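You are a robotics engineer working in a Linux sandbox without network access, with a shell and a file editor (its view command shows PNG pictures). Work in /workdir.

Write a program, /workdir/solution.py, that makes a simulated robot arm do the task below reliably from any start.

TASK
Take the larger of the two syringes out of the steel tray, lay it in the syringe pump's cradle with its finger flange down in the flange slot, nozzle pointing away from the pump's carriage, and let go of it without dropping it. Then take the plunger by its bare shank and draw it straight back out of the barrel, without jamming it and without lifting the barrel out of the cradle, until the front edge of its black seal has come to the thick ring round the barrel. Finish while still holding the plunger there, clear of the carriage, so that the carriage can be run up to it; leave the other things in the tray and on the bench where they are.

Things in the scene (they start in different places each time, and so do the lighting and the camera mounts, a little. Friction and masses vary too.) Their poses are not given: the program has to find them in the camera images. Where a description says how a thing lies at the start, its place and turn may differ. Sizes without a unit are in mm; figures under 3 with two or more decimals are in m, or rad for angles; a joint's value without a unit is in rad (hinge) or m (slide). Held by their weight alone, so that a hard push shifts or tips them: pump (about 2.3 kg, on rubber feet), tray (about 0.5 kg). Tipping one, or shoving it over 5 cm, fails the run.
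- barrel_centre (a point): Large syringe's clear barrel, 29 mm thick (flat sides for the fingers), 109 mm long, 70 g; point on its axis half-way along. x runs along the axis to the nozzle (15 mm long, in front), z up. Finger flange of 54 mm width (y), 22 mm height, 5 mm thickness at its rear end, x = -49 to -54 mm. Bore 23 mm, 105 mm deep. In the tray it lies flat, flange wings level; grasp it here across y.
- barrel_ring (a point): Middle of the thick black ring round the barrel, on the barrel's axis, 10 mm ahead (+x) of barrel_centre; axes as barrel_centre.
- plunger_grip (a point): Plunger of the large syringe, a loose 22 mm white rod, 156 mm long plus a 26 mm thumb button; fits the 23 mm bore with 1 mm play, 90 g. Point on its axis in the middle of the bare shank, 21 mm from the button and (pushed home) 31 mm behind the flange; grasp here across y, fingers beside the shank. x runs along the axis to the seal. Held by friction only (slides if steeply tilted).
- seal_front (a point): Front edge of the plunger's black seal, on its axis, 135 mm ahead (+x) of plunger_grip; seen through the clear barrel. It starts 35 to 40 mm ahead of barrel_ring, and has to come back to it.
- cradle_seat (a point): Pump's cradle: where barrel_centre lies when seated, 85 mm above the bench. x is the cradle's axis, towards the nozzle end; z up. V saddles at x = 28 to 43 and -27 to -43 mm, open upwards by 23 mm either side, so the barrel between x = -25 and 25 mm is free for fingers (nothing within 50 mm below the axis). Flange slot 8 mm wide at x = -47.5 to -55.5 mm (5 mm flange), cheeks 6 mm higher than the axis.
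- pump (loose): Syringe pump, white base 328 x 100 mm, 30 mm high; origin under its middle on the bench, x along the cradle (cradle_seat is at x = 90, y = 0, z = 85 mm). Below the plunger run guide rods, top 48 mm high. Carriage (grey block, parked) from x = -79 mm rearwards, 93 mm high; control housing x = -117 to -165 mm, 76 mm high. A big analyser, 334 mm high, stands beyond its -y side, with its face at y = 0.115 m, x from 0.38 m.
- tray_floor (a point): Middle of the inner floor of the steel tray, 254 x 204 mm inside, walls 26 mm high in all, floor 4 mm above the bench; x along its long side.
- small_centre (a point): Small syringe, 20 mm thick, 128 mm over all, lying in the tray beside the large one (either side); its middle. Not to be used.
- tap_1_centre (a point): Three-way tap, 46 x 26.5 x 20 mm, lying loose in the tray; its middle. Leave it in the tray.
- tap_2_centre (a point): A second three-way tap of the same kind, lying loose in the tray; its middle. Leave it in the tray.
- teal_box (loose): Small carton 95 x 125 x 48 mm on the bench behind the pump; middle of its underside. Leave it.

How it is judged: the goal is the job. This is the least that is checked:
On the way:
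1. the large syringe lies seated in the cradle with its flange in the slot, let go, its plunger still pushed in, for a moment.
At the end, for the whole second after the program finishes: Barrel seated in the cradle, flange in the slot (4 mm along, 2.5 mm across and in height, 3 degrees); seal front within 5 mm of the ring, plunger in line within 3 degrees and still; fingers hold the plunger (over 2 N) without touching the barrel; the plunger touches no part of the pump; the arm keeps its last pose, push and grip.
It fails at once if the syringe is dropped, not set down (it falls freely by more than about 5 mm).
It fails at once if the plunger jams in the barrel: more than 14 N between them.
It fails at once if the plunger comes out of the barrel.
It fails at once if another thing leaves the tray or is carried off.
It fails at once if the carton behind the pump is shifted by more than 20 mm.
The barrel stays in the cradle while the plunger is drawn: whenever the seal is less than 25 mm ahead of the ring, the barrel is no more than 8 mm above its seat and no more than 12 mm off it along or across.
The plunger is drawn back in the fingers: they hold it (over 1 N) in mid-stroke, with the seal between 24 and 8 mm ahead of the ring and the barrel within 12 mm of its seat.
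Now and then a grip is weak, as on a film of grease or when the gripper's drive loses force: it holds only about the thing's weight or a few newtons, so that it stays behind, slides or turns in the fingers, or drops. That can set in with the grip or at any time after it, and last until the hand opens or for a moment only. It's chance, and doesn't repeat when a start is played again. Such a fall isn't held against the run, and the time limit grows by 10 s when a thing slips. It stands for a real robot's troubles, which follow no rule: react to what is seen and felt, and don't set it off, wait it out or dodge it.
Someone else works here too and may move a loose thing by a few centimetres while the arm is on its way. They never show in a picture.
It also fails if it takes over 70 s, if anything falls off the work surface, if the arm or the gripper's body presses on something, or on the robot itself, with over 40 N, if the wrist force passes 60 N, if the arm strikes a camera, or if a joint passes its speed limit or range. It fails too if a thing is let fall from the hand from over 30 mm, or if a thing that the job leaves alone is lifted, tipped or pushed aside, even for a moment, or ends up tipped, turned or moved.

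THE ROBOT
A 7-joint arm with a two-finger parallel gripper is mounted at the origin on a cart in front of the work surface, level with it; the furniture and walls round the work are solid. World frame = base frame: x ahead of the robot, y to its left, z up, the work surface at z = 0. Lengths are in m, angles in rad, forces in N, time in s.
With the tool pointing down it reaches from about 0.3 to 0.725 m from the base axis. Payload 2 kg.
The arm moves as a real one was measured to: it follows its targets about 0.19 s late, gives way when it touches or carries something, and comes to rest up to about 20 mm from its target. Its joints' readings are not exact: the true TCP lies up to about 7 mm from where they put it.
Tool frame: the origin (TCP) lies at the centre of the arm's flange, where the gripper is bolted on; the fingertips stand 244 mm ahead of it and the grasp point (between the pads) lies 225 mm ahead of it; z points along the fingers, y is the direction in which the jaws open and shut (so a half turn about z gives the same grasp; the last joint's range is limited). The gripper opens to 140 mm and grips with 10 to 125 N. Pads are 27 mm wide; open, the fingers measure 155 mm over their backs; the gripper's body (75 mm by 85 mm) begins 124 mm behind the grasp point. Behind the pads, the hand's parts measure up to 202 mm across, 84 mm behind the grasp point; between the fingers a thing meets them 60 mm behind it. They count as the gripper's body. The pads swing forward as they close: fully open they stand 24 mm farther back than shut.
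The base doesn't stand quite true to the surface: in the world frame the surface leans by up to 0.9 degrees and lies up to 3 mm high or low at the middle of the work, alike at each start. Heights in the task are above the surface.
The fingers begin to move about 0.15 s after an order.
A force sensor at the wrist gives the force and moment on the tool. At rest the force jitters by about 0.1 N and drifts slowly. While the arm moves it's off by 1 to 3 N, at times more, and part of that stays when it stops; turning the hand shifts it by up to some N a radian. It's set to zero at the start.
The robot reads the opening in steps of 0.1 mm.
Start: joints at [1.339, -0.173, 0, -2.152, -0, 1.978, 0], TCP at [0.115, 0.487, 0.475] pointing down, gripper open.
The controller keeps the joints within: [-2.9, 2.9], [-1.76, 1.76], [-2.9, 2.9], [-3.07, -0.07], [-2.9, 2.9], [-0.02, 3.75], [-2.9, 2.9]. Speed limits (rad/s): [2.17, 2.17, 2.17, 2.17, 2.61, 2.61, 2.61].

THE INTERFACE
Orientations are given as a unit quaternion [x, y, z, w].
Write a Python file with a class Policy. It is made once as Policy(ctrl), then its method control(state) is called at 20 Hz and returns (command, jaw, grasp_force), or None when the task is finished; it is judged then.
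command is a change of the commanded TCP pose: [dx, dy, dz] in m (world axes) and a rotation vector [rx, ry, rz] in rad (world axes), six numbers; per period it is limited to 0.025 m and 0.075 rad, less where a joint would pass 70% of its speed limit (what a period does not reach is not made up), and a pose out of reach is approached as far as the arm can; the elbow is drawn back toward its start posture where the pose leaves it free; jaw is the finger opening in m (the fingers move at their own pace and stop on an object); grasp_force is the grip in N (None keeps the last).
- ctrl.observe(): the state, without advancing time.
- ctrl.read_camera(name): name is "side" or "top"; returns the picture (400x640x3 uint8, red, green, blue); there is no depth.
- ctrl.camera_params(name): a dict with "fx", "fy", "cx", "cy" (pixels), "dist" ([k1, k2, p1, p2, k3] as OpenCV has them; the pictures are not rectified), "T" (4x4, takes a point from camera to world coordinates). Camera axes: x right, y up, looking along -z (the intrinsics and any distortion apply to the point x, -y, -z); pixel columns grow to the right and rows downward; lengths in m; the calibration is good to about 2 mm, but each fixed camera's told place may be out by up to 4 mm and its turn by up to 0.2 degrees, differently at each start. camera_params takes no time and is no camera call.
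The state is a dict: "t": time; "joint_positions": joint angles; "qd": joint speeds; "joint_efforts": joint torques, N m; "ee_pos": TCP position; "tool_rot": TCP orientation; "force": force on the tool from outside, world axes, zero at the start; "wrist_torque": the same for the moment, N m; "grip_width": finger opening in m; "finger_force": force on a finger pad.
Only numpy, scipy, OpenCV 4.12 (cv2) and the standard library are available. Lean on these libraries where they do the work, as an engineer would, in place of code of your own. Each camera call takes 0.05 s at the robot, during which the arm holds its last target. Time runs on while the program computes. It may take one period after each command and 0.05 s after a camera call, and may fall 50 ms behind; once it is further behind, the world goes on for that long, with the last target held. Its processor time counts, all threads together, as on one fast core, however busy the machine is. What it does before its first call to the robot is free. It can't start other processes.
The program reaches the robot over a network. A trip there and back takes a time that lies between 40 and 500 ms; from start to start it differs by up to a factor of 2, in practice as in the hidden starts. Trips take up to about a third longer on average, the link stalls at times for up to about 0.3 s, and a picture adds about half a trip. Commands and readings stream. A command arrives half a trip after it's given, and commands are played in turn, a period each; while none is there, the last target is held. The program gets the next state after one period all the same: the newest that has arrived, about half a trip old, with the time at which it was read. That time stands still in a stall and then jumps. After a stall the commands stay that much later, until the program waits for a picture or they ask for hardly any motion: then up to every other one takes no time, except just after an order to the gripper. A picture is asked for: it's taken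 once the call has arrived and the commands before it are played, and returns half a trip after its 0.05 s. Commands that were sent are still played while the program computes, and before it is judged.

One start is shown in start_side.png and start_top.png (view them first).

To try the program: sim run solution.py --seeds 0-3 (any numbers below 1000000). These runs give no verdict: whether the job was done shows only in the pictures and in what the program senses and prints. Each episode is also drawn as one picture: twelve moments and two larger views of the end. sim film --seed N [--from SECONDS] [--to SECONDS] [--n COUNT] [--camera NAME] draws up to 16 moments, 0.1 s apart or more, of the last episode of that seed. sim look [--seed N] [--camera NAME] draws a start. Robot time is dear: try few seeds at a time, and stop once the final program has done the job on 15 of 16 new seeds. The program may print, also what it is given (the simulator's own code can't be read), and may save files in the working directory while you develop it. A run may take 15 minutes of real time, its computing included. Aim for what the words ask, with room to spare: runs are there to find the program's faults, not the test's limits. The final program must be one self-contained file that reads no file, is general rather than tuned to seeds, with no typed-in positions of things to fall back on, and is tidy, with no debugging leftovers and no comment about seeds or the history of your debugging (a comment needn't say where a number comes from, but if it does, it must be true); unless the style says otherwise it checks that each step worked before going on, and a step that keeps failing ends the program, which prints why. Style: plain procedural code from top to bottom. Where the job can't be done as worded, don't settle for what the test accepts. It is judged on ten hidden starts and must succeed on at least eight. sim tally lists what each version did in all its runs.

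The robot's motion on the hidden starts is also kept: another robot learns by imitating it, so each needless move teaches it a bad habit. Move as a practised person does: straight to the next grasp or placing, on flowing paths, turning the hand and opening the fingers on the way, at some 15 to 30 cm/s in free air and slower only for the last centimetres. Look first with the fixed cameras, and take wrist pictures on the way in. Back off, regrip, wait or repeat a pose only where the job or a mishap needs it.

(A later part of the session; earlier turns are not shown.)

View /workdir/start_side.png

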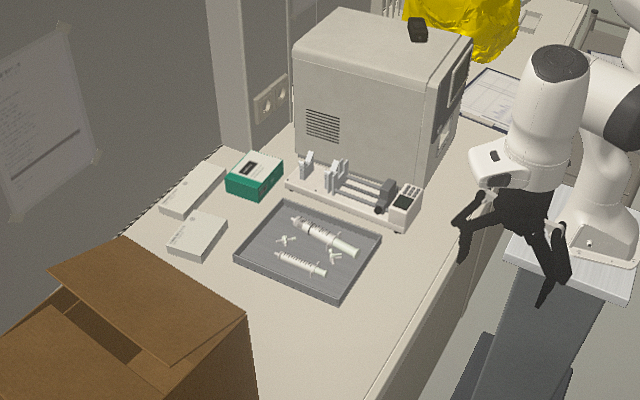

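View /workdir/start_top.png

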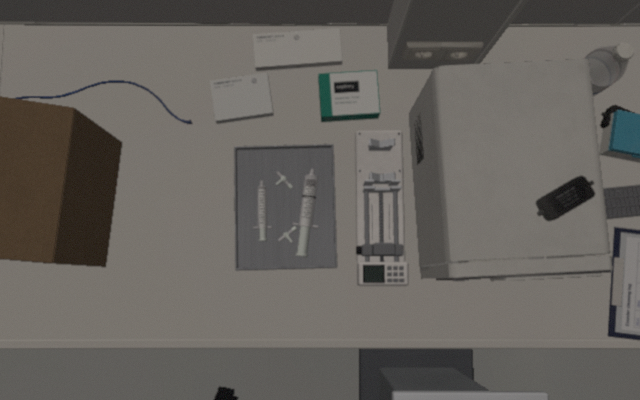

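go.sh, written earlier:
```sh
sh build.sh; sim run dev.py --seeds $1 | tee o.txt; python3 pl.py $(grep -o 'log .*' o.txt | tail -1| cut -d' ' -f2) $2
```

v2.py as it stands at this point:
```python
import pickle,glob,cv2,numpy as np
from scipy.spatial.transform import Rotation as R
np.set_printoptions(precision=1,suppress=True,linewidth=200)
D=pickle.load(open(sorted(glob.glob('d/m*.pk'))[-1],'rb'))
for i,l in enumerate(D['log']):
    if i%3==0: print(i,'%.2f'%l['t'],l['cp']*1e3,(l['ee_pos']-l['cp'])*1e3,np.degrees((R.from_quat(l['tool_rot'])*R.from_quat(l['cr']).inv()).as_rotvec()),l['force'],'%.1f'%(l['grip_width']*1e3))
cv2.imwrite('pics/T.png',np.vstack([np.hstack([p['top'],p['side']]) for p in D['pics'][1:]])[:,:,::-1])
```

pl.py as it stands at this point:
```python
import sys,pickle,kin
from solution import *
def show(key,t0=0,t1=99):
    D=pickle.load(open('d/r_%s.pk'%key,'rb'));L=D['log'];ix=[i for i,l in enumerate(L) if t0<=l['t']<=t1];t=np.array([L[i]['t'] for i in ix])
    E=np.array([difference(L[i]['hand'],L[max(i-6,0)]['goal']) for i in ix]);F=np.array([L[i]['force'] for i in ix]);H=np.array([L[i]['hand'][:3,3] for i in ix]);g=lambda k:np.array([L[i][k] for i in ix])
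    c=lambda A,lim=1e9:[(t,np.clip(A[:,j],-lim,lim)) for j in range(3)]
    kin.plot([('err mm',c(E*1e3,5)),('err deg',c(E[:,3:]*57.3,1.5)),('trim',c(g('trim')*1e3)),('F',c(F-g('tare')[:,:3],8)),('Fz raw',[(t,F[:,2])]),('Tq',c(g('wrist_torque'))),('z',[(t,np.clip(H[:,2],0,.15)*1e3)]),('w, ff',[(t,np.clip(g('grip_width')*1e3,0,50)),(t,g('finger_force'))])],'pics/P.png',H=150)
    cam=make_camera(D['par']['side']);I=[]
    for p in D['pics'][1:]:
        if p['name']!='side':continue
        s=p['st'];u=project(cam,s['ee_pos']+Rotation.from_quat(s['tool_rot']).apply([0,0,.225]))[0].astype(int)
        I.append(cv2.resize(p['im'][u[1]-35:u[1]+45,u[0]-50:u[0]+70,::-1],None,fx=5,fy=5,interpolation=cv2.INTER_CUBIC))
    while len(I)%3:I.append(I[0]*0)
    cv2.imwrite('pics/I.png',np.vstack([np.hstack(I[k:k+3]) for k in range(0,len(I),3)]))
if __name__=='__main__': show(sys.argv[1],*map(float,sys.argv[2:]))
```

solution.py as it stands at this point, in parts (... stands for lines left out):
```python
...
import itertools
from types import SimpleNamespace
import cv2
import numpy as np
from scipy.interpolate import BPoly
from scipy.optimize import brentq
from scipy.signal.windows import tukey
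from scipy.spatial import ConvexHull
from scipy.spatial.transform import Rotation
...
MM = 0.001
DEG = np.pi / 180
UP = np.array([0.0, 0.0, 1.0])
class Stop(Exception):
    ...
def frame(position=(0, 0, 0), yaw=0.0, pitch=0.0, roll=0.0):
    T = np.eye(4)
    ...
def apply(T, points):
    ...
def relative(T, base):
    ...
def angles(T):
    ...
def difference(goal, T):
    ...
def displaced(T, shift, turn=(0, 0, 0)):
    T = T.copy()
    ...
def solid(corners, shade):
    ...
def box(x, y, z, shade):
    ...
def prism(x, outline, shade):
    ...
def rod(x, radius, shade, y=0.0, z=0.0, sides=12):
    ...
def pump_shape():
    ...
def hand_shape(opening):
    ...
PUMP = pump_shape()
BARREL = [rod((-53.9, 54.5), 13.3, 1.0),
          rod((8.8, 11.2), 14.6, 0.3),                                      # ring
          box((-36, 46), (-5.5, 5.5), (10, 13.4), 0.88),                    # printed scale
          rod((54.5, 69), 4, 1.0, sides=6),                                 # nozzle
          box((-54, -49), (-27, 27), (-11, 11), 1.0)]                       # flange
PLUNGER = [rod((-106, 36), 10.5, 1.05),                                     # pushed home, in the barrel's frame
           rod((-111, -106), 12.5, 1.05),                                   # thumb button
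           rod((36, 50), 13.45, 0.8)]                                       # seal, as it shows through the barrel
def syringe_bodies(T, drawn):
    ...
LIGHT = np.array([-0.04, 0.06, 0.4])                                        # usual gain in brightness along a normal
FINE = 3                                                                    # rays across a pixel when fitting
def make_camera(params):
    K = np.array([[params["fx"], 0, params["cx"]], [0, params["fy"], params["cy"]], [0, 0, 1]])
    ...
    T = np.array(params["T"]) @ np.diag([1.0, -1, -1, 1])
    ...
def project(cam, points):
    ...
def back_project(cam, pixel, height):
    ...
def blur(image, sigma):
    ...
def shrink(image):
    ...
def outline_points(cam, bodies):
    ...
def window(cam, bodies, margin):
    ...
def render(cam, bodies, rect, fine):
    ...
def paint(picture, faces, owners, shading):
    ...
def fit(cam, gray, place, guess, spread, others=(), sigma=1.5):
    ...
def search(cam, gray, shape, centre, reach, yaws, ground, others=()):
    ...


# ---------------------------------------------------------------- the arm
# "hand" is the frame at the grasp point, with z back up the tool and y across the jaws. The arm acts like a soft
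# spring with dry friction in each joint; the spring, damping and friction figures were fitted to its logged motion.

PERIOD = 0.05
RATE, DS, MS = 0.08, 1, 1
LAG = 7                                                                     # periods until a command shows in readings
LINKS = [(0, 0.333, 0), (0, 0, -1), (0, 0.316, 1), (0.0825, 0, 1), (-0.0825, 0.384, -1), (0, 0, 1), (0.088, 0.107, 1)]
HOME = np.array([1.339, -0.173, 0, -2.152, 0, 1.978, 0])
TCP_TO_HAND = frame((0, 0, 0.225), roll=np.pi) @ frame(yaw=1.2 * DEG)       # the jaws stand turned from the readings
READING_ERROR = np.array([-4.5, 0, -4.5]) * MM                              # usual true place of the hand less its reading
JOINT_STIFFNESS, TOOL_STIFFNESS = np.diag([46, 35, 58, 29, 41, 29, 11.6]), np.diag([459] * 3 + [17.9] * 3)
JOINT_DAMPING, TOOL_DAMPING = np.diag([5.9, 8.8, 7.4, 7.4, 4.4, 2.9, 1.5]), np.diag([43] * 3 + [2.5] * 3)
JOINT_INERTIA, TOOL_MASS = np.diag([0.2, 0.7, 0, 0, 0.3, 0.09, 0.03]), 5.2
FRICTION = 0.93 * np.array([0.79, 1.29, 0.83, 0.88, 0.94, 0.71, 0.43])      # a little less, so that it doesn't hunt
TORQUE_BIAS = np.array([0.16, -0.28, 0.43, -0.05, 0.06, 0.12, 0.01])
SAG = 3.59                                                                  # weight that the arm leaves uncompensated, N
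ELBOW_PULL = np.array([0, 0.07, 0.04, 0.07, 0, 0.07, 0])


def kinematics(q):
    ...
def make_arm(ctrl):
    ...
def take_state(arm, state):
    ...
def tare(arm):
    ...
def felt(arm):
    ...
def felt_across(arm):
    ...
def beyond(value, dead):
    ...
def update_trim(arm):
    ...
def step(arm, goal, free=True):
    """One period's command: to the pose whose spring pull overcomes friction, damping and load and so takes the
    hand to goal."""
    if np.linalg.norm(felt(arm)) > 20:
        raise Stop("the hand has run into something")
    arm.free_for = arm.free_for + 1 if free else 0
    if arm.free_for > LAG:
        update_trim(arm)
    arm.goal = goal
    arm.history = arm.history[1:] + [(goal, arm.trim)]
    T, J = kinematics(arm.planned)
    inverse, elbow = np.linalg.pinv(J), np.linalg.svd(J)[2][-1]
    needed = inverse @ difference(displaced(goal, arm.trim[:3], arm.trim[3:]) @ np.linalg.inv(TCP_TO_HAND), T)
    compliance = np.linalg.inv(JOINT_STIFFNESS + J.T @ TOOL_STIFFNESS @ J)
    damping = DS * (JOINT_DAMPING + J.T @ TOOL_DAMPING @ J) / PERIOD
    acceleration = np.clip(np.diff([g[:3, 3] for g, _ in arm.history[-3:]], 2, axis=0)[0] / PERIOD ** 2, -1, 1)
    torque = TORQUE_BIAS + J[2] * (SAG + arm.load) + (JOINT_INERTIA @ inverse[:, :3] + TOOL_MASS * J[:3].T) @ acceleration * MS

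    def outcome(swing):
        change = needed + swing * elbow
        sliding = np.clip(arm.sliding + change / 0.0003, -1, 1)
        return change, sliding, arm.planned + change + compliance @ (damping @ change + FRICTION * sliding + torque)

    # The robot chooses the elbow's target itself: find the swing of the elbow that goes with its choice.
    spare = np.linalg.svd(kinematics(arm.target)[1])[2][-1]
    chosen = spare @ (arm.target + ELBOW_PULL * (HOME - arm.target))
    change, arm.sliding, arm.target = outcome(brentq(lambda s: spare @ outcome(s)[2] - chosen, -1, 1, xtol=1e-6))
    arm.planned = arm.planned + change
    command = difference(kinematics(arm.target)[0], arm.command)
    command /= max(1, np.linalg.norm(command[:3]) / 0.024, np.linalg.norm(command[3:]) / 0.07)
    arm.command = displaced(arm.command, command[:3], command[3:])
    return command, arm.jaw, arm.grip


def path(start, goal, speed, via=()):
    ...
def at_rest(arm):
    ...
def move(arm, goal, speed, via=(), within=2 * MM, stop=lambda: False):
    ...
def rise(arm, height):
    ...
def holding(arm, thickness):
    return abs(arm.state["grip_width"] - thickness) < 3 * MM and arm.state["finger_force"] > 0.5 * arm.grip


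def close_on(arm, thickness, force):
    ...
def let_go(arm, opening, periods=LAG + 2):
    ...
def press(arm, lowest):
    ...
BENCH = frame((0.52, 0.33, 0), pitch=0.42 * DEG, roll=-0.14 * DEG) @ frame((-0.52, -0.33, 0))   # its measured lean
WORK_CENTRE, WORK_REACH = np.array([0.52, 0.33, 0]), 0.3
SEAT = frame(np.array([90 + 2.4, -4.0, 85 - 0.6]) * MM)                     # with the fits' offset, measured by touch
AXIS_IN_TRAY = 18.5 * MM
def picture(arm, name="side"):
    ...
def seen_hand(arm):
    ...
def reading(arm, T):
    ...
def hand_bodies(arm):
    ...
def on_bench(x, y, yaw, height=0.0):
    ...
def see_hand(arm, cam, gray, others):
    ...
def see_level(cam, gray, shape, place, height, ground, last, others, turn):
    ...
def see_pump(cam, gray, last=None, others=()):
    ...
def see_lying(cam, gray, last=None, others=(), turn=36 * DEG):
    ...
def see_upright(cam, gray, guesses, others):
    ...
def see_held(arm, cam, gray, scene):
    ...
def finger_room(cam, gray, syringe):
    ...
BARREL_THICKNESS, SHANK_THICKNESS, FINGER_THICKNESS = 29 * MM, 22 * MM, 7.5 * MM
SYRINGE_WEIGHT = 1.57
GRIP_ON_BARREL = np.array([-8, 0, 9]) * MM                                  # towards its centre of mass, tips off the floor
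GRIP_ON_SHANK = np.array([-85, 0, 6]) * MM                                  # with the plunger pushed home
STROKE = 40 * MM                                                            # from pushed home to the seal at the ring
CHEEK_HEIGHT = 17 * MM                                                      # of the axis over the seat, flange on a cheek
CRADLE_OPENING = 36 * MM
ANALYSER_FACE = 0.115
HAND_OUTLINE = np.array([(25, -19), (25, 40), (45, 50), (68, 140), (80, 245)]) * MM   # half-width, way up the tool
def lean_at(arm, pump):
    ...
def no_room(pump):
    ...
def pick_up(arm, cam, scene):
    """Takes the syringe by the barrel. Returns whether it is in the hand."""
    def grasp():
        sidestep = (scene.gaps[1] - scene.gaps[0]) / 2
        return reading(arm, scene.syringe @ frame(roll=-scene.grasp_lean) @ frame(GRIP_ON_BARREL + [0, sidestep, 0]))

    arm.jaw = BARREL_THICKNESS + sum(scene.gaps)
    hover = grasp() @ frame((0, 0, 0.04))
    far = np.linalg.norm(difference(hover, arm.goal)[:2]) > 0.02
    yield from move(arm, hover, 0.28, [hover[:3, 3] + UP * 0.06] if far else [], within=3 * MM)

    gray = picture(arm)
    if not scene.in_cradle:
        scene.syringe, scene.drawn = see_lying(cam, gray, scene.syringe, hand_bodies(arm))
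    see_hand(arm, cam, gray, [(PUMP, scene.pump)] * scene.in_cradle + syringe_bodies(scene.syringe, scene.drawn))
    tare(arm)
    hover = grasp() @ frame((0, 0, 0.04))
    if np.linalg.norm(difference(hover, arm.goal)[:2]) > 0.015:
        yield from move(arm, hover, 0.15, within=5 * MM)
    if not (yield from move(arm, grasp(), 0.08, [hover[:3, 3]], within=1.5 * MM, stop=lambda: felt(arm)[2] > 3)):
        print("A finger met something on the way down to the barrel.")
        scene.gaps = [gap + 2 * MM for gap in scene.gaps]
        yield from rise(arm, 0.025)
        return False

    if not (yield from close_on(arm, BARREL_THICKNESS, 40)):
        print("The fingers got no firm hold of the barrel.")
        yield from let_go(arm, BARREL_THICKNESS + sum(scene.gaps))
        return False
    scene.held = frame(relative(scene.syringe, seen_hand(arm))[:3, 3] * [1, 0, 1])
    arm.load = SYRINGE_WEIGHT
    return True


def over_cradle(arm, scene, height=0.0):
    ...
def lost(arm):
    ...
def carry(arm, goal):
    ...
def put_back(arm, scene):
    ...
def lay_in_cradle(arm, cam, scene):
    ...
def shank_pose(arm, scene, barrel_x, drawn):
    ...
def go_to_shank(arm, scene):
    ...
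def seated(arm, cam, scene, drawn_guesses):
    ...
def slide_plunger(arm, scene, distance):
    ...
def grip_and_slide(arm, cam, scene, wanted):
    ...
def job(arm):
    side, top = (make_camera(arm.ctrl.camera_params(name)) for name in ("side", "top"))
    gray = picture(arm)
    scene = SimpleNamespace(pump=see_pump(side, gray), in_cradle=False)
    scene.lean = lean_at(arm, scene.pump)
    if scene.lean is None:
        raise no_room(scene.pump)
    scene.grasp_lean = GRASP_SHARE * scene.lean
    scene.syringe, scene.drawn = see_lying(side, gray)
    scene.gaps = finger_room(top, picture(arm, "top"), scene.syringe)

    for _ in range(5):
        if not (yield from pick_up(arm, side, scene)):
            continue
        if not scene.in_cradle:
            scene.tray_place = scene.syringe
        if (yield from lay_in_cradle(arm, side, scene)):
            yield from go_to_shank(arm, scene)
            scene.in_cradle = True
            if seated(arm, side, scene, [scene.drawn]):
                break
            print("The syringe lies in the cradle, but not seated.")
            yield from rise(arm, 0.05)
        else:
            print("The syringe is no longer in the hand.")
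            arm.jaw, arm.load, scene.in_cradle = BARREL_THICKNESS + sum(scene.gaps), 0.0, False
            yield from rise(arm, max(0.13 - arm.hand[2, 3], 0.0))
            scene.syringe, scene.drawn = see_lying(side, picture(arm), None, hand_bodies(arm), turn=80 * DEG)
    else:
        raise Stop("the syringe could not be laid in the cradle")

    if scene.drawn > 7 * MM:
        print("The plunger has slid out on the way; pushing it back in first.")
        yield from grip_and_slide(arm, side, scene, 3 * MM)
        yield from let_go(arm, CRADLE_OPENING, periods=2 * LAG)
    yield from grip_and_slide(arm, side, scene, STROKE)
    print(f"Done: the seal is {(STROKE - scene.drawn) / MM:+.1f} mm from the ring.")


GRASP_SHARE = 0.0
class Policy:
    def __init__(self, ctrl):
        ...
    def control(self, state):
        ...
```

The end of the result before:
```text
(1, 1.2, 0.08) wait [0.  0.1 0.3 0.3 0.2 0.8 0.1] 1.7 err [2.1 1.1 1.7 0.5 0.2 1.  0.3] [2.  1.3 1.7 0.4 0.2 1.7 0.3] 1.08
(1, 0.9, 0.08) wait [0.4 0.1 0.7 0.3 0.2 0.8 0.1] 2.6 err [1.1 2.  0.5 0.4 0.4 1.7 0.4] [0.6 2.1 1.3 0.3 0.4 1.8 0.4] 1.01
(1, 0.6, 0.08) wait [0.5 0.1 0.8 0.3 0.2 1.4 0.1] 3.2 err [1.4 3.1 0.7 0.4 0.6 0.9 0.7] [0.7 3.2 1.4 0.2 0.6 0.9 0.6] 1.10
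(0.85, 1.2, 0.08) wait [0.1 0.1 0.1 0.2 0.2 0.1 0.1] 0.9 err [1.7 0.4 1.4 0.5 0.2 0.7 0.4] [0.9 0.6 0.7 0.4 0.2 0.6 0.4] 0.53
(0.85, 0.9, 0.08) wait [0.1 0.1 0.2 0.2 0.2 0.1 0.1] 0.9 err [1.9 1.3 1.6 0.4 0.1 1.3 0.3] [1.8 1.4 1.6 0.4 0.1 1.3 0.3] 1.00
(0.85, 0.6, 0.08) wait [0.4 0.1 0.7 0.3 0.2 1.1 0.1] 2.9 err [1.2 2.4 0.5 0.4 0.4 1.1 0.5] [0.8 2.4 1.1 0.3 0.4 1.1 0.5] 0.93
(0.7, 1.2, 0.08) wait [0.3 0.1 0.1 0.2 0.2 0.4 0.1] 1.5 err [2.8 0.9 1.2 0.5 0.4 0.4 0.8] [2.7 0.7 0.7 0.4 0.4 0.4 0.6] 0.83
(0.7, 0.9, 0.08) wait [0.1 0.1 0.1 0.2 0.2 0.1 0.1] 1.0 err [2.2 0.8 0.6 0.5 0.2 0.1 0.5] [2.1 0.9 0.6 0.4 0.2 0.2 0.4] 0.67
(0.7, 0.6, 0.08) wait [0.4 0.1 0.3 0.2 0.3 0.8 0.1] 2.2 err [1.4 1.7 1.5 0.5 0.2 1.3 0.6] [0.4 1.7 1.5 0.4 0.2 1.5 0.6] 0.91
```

```bash
cd /workdir; python3 - <<'E'
s=open('solution.py').read()
s=s.replace("\nRATE, DS, MS = 0.08, 1, 1","").replace("RATE * MM","0.08 * MM").replace(" * MS","").replace("0.03]), 5.2","0.03]), 5.5")
s=s.replace("damping = DS * (JOINT_DAMPING + J.T @ TOOL_DAMPING @ J) / PERIOD","damping = 0.78 * (JOINT_DAMPING + J.T @ TOOL_DAMPING @ J) / PERIOD       # not all of it, or the hand overshoots")
s=s.replace('arm.state["finger_force"] > 0.5 * arm.grip','arm.state["finger_force"] > 0.3 * arm.grip')
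s=s.replace("""    if not scene.in_cradle:
        scene.syringe, scene.drawn = see_lying(cam, gray, scene.syringe, hand_bodies(arm))
    see_hand(arm, cam, gray, [(PUMP, scene.pump)] * scene.in_cradle + syringe_bodies(scene.syringe, scene.drawn))
""","""    see_hand(arm, cam, gray, [(PUMP, scene.pump)] * scene.in_cradle + syringe_bodies(scene.syringe, scene.drawn))
    if not scene.in_cradle:
        syringe, _ = see_lying(cam, gray, scene.syringe, hand_bodies(arm))
        if np.linalg.norm(difference(syringe, scene.syringe)[:3]) > 2 * MM:
            scene.syringe = syringe
            see_hand(arm, cam, gray, syringe_bodies(scene.syringe, scene.drawn))
""")
s=s.replace("""    tare(arm)
    hover = grasp()""","""    hover = grasp()""").replace("""    if not (yield from move(arm, grasp(), 0.08, [hover[:3, 3]], within=1.5 * MM, stop=lambda: felt(arm)[2] > 3)):""","""    if not (yield from move(arm, grasp(), 0.08, [hover[:3, 3]], within=1.5 * MM, stop=lambda: felt(arm)[2] > 3)):""")
s=s.replace("""    hover = grasp() @ frame((0, 0, 0.04))
    if np.linalg""","""    arm.tare = arm.wrenches[-1]
    hover = grasp() @ frame((0, 0, 0.04))
    if np.linalg""")
open('solution.py','w').write(s)
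E
sh go.sh 15 0; cp pics/I.png pics/I0.png; echo 'GRASP_SHARE=1' > x.py; X=x.py sh go.sh 15 0; python3 -c "
import cv2,numpy as np
cv2.imwrite('pics/T.png',np.vstack([cv2.imread('pics/I0.png'),cv2.imread('pics/I.png')]))"
```

View /workdir/pics/T.png

```text
seed 15: ran (17.65 s, 1.13 s of it while the program computed)
  peaks (forces smoothed over 0.04 s; joint_speed as a share of its limit): {'wrist_N': 3.69, 'joint_speed': 0.36}
  printed:
        pump 575.6 180.9 -7.8 2.5 q0.89
        syr 498.0 351.8 5.6 4.7 q0.88
        syr 500.0 351.9 5.9 2.9 q0.83
        hand -6.8 1.4 q0.94
        syr 498.0 352.8 6.1 4.8 q0.91
    4.7-5.2 close_on True
    1.0-5.2 pick_up True
        pump 575.6 180.9 -7.8 2.5 q0.89
        hand -7.6 4.9 q0.87
        syr -0.5 0.0 0.3 q0.88
    9.6-11.7 press True [0.4 1.5 8.8] z over aim 1.5 dxy [0.4 1.5]
    5.2-11.7 lay_in_cradle True miss [0.4 1.5 1.5] lean 10 gaps [0.0065 0.0065] held [ 7.9  0.  -9.1]
    11.7-13.4 go_to_shank None
        syr 1.5 -1.0 0.2 5.8 q0.91
    13.8-14.4 close_on True
    14.4-16.0 slide_plunger True
        syr 0.8 -0.9 0.4 39.3 q0.91
        syr 0.5 -1.2 0.5 38.9 q0.91
    Done: the seal is +1.1 mm from the ring.
    log 0.39803
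seed 15 drawn, picture: /workdir/pics/film_24_15.png
1 run
seed 15: ran (17.64 s, 1.1 s of it while the program computed)
  peaks (forces smoothed over 0.04 s; joint_speed as a share of its limit): {'wrist_N': 3.62, 'joint_speed': 0.36}
  printed:
        pump 575.6 180.9 -7.8 2.5 q0.89
        syr 498.0 352.4 5.9 4.8 q0.88
        syr 500.0 352.1 6.0 2.9 q0.83
        hand -8.2 2.1 q0.95
        syr 498.1 353.0 6.1 4.8 q0.92
    4.5-5.0 close_on True
    1.0-5.0 pick_up True
        pump 575.6 180.9 -7.8 2.5 q0.89
        hand -7.9 5.8 q0.86
        syr -1.9 0.1 0.3 q0.85
    9.6-11.7 press True [0.4 2.3 8.9] z over aim 1.0 dxy [0.5 2.3]
    5.0-11.7 lay_in_cradle True miss [0.5 2.4 1. ] lean 10 gaps [0.0065 0.0065] held [ 6.5  0.1 -9.3]
    11.7-13.4 go_to_shank None
        syr 1.7 -0.8 -0.2 5.4 q0.92
    13.7-14.4 close_on True
    14.4-16.0 slide_plunger True
        syr 0.9 -0.9 0.5 39.6 q0.90
        syr 0.5 -1.0 0.6 39.3 q0.91
    Done: the seal is +0.7 mm from the ring.
    log 0.39803
seed 15 drawn, picture: /workdir/pics/film_25_15.png
1 run
```

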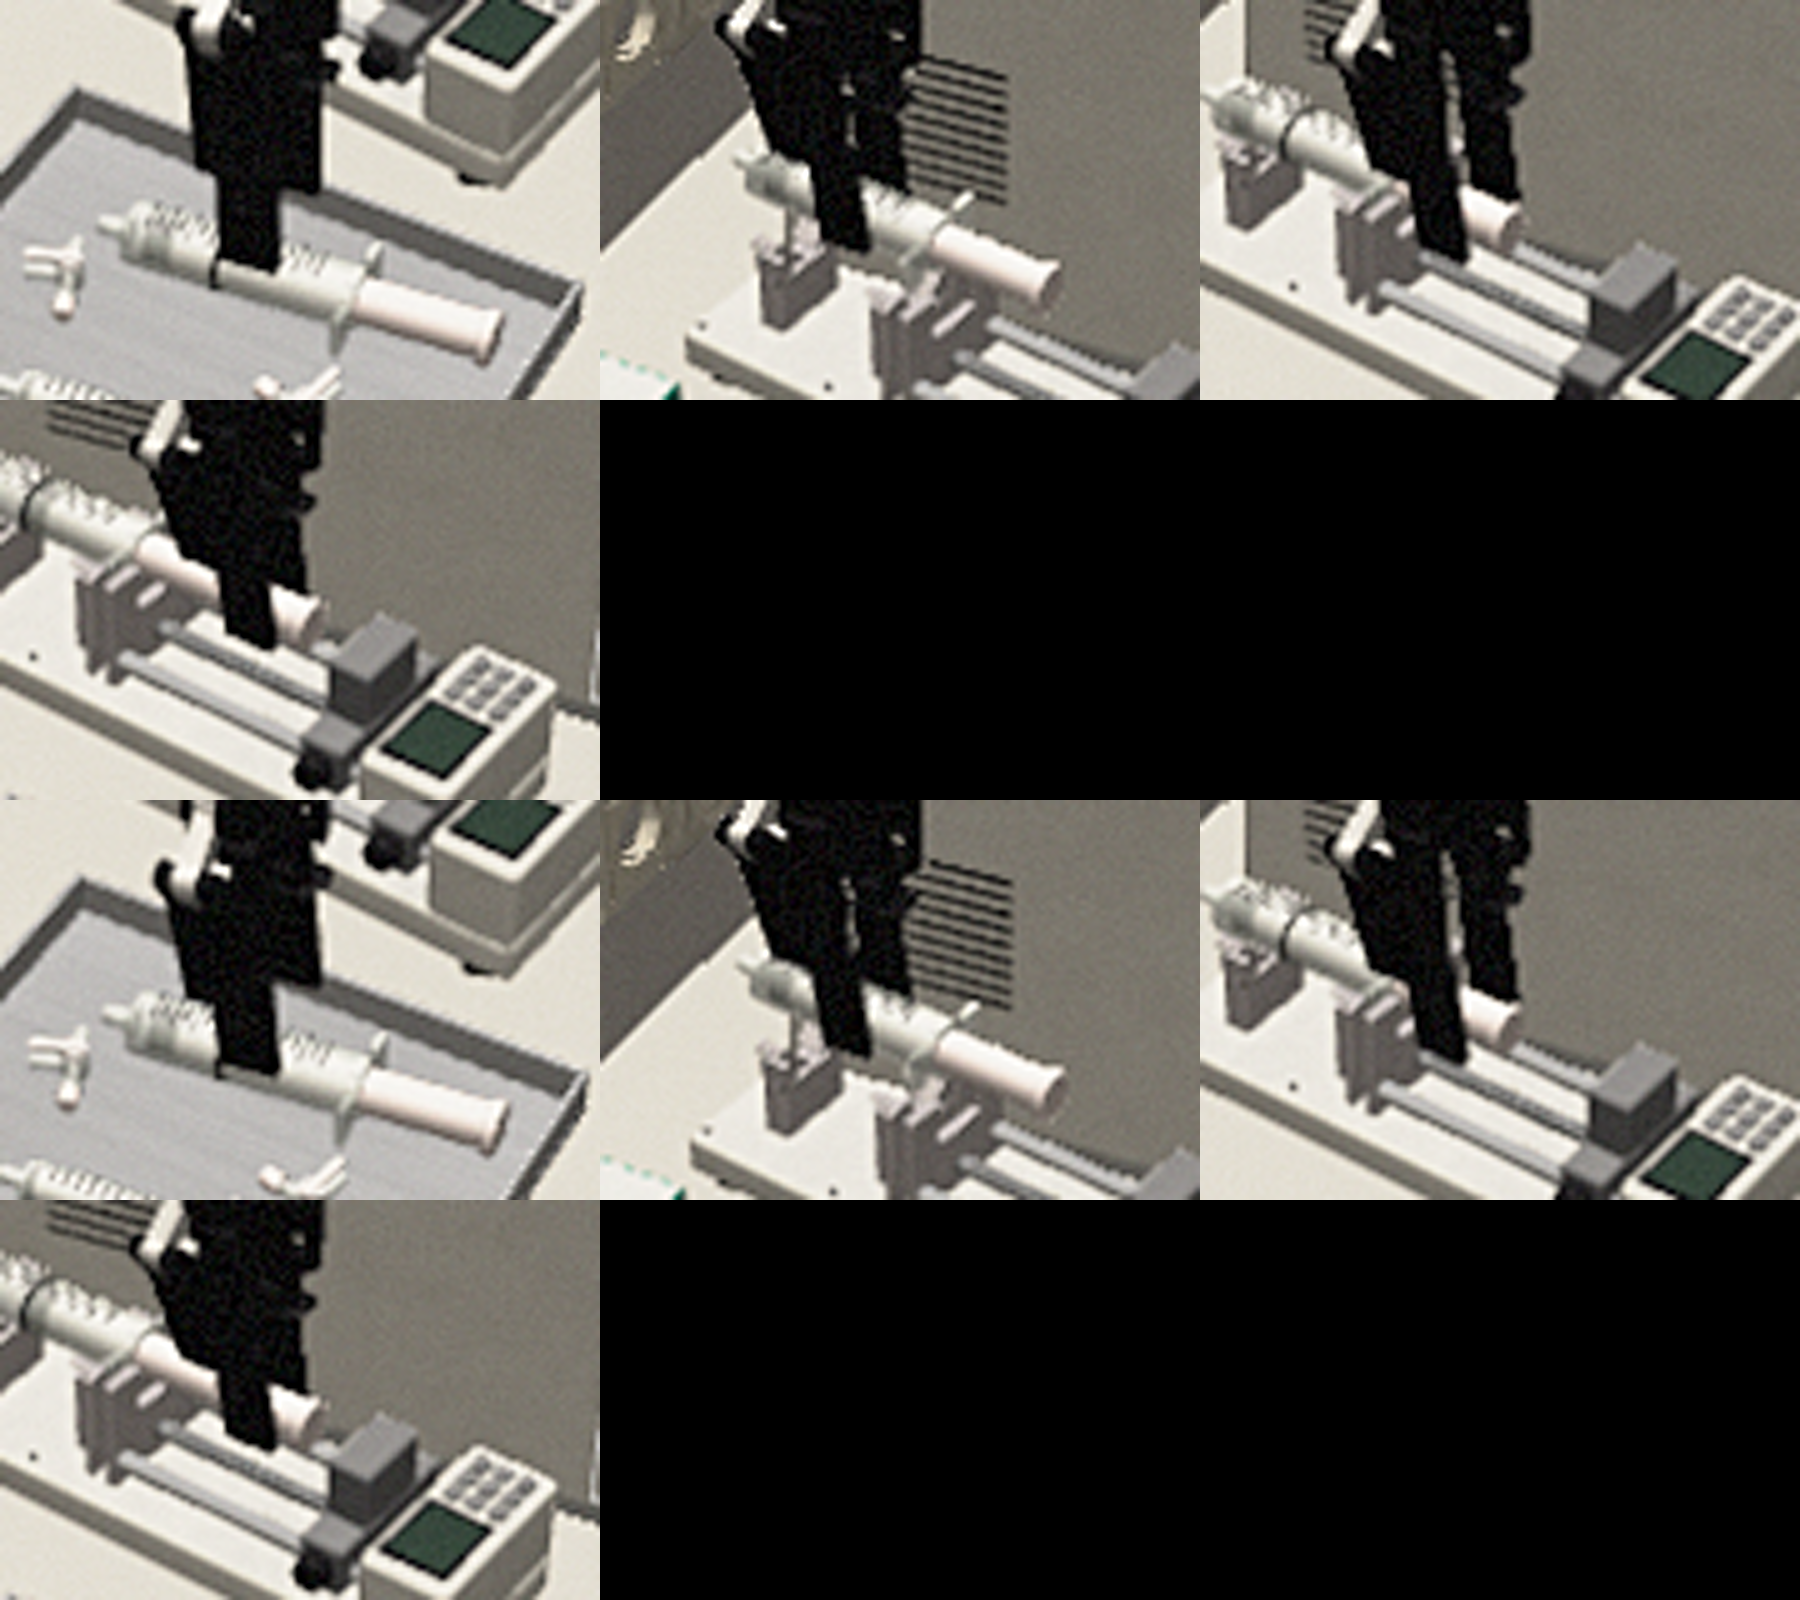

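```bash
cd /workdir; sed -i 's/^VERB = 1/VERB = 0/' devhook.py; for s in 112 119 131 17; do sh go.sh $s 0 2>/dev/null | grep -v 'drawn, pic\|^1 run'; done; cat > t13.py <<'E'
from solution import *
import pickle,glob,os
I=[]
for f in sorted(glob.glob('d/r_*.pk'),key=os.path.getmtime):
    D=pickle.load(open(f,'rb'));cam=make_camera(D['par']['side']);P=[p for p in D['pics'] if p['name']=='side'];G=lambda p:p['im'].mean(2,dtype=np.float32)
    if len(P)<4: continue
    a=make_arm(None);take_state(a,P[-1]['st']);pump=see_pump(cam,G(P[-1]));see_hand(a,cam,G(P[-1]),[(PUMP,pump)]);o=[]
    for r0 in(0,-.25):
        v,q=fit(cam,G(P[-1]),lambda v:syringe_bodies(pump@SEAT@frame((v[0],0,v[1]),pitch=v[2],roll=v[3]),v[4]),[0,0,0,r0,.04],[.003,.003,.03,.3,.003],[(PUMP,pump)]+hand_bodies(a));o+=[np.round(v*[1e3,1e3,57.3,57.3,1e3],1),round(q,3)]
    print(f,'hand roll %.0f'%(angles(a.hand)[2]/DEG),*o)
    u=project(cam,(pump@SEAT)[:3,3])[0].astype(int);I.append(cv2.resize(P[-1]['im'][u[1]-25:u[1]+30,u[0]-30:u[0]+50,::-1],None,fx=7,fy=7,interpolation=cv2.INTER_CUBIC))
I=(I+[I[0]*0]*6)[:6];cv2.imwrite('pics/T.png',np.vstack([np.hstack(I[:3]),np.hstack(I[3:6])]))
E
python3 t13.py
```

View /workdir/pics/T.png

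```text
seed 112: ran (16.9 s, 0.97 s of it while the program computed)
  peaks (forces smoothed over 0.04 s; joint_speed as a share of its limit): {'wrist_N': 2.9, 'joint_speed': 0.36}
  printed:
    0.8-5.2 pick_up True
    5.2-11.0 lay_in_cradle True miss [ 0.2 -0.1  1.5] lean 12 gaps [0.0065 0.0065] held [ 5.6  1.4 -9.3]
    11.0-12.6 go_to_shank None
    13.3-14.9 slide_plunger True
    Done: the seal is -0.6 mm from the ring.
    log 0.40008
seed 119: ran (20.12 s, 1.45 s of it while the program computed)
  peaks (forces smoothed over 0.04 s; joint_speed as a share of its limit): {'wrist_N': 2.98, 'joint_speed': 0.36}; upsets: ['pump was moved 27 mm at 7.4 s']
  printed:
    1.3-6.2 pick_up True
    6.2-13.3 lay_in_cradle True miss [-0.6  1.6  1.6] lean 13 gaps [0.0065 0.0065] held [ 6.9  1.  -9.3]
    13.3-15.8 go_to_shank None
    16.7-18.3 slide_plunger True
    Done: the seal is +1.4 mm from the ring.
    log 0.39939
seed 131: ran (17.52 s, 1.27 s of it while the program computed)
  peaks (forces smoothed over 0.04 s; joint_speed as a share of its limit): {'wrist_N': 3.01, 'joint_speed': 0.39}
  printed:
    1.1-5.5 pick_up True
    5.5-11.7 lay_in_cradle True miss [ 0.1 -0.1  1. ] lean 11 gaps [0.0065 0.0065] held [ 6.1  0.7 -9.3]
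    11.7-13.2 go_to_shank None
    14.1-15.7 slide_plunger True
    Done: the seal is +0.4 mm from the ring.
    log 0.38792
seed 17: ran (1.84 s, 0.22 s of it while the program computed)
  peaks (forces smoothed over 0.04 s; joint_speed as a share of its limit): {'wrist_N': 0.04, 'joint_speed': 0.0}
  printed:
    Stopped: no room for the fingers: the cradle's axis is +28 mm from the analyser's face
    log 0.41718
d/r_0.39458.pk hand roll -0 [ 1.5 -0.2 -0.8  2.9 39.7] 0.797 [  1.5  -0.7  -0.7 -11.8  39.7] 0.783
d/r_0.38994.pk hand roll -3 [ 0.8 -0.6  0.1  4.5 40.2] 0.856 [ 0.7 -0.6 -0.  -6.6 40.1] 0.838
Traceback (most recent call last):
  File "/workdir/t13.py", line 7, in <module>
    a=make_arm(None);take_state(a,P[-1]['st']);pump=see_pump(cam,G(P[-1]));see_hand(a,cam,G(P[-1]),[(PUMP,pump)]);o=[]
                                                    ~~~~~~~~^^^^^^^^^^^^^^
  File "/workdir/solution.py", line 552, in see_pump
    raise Stop("the pump is not to be seen, or too much of it is hidden")
solution.Stop: the pump is not to be seen, or too much of it is hidden
```

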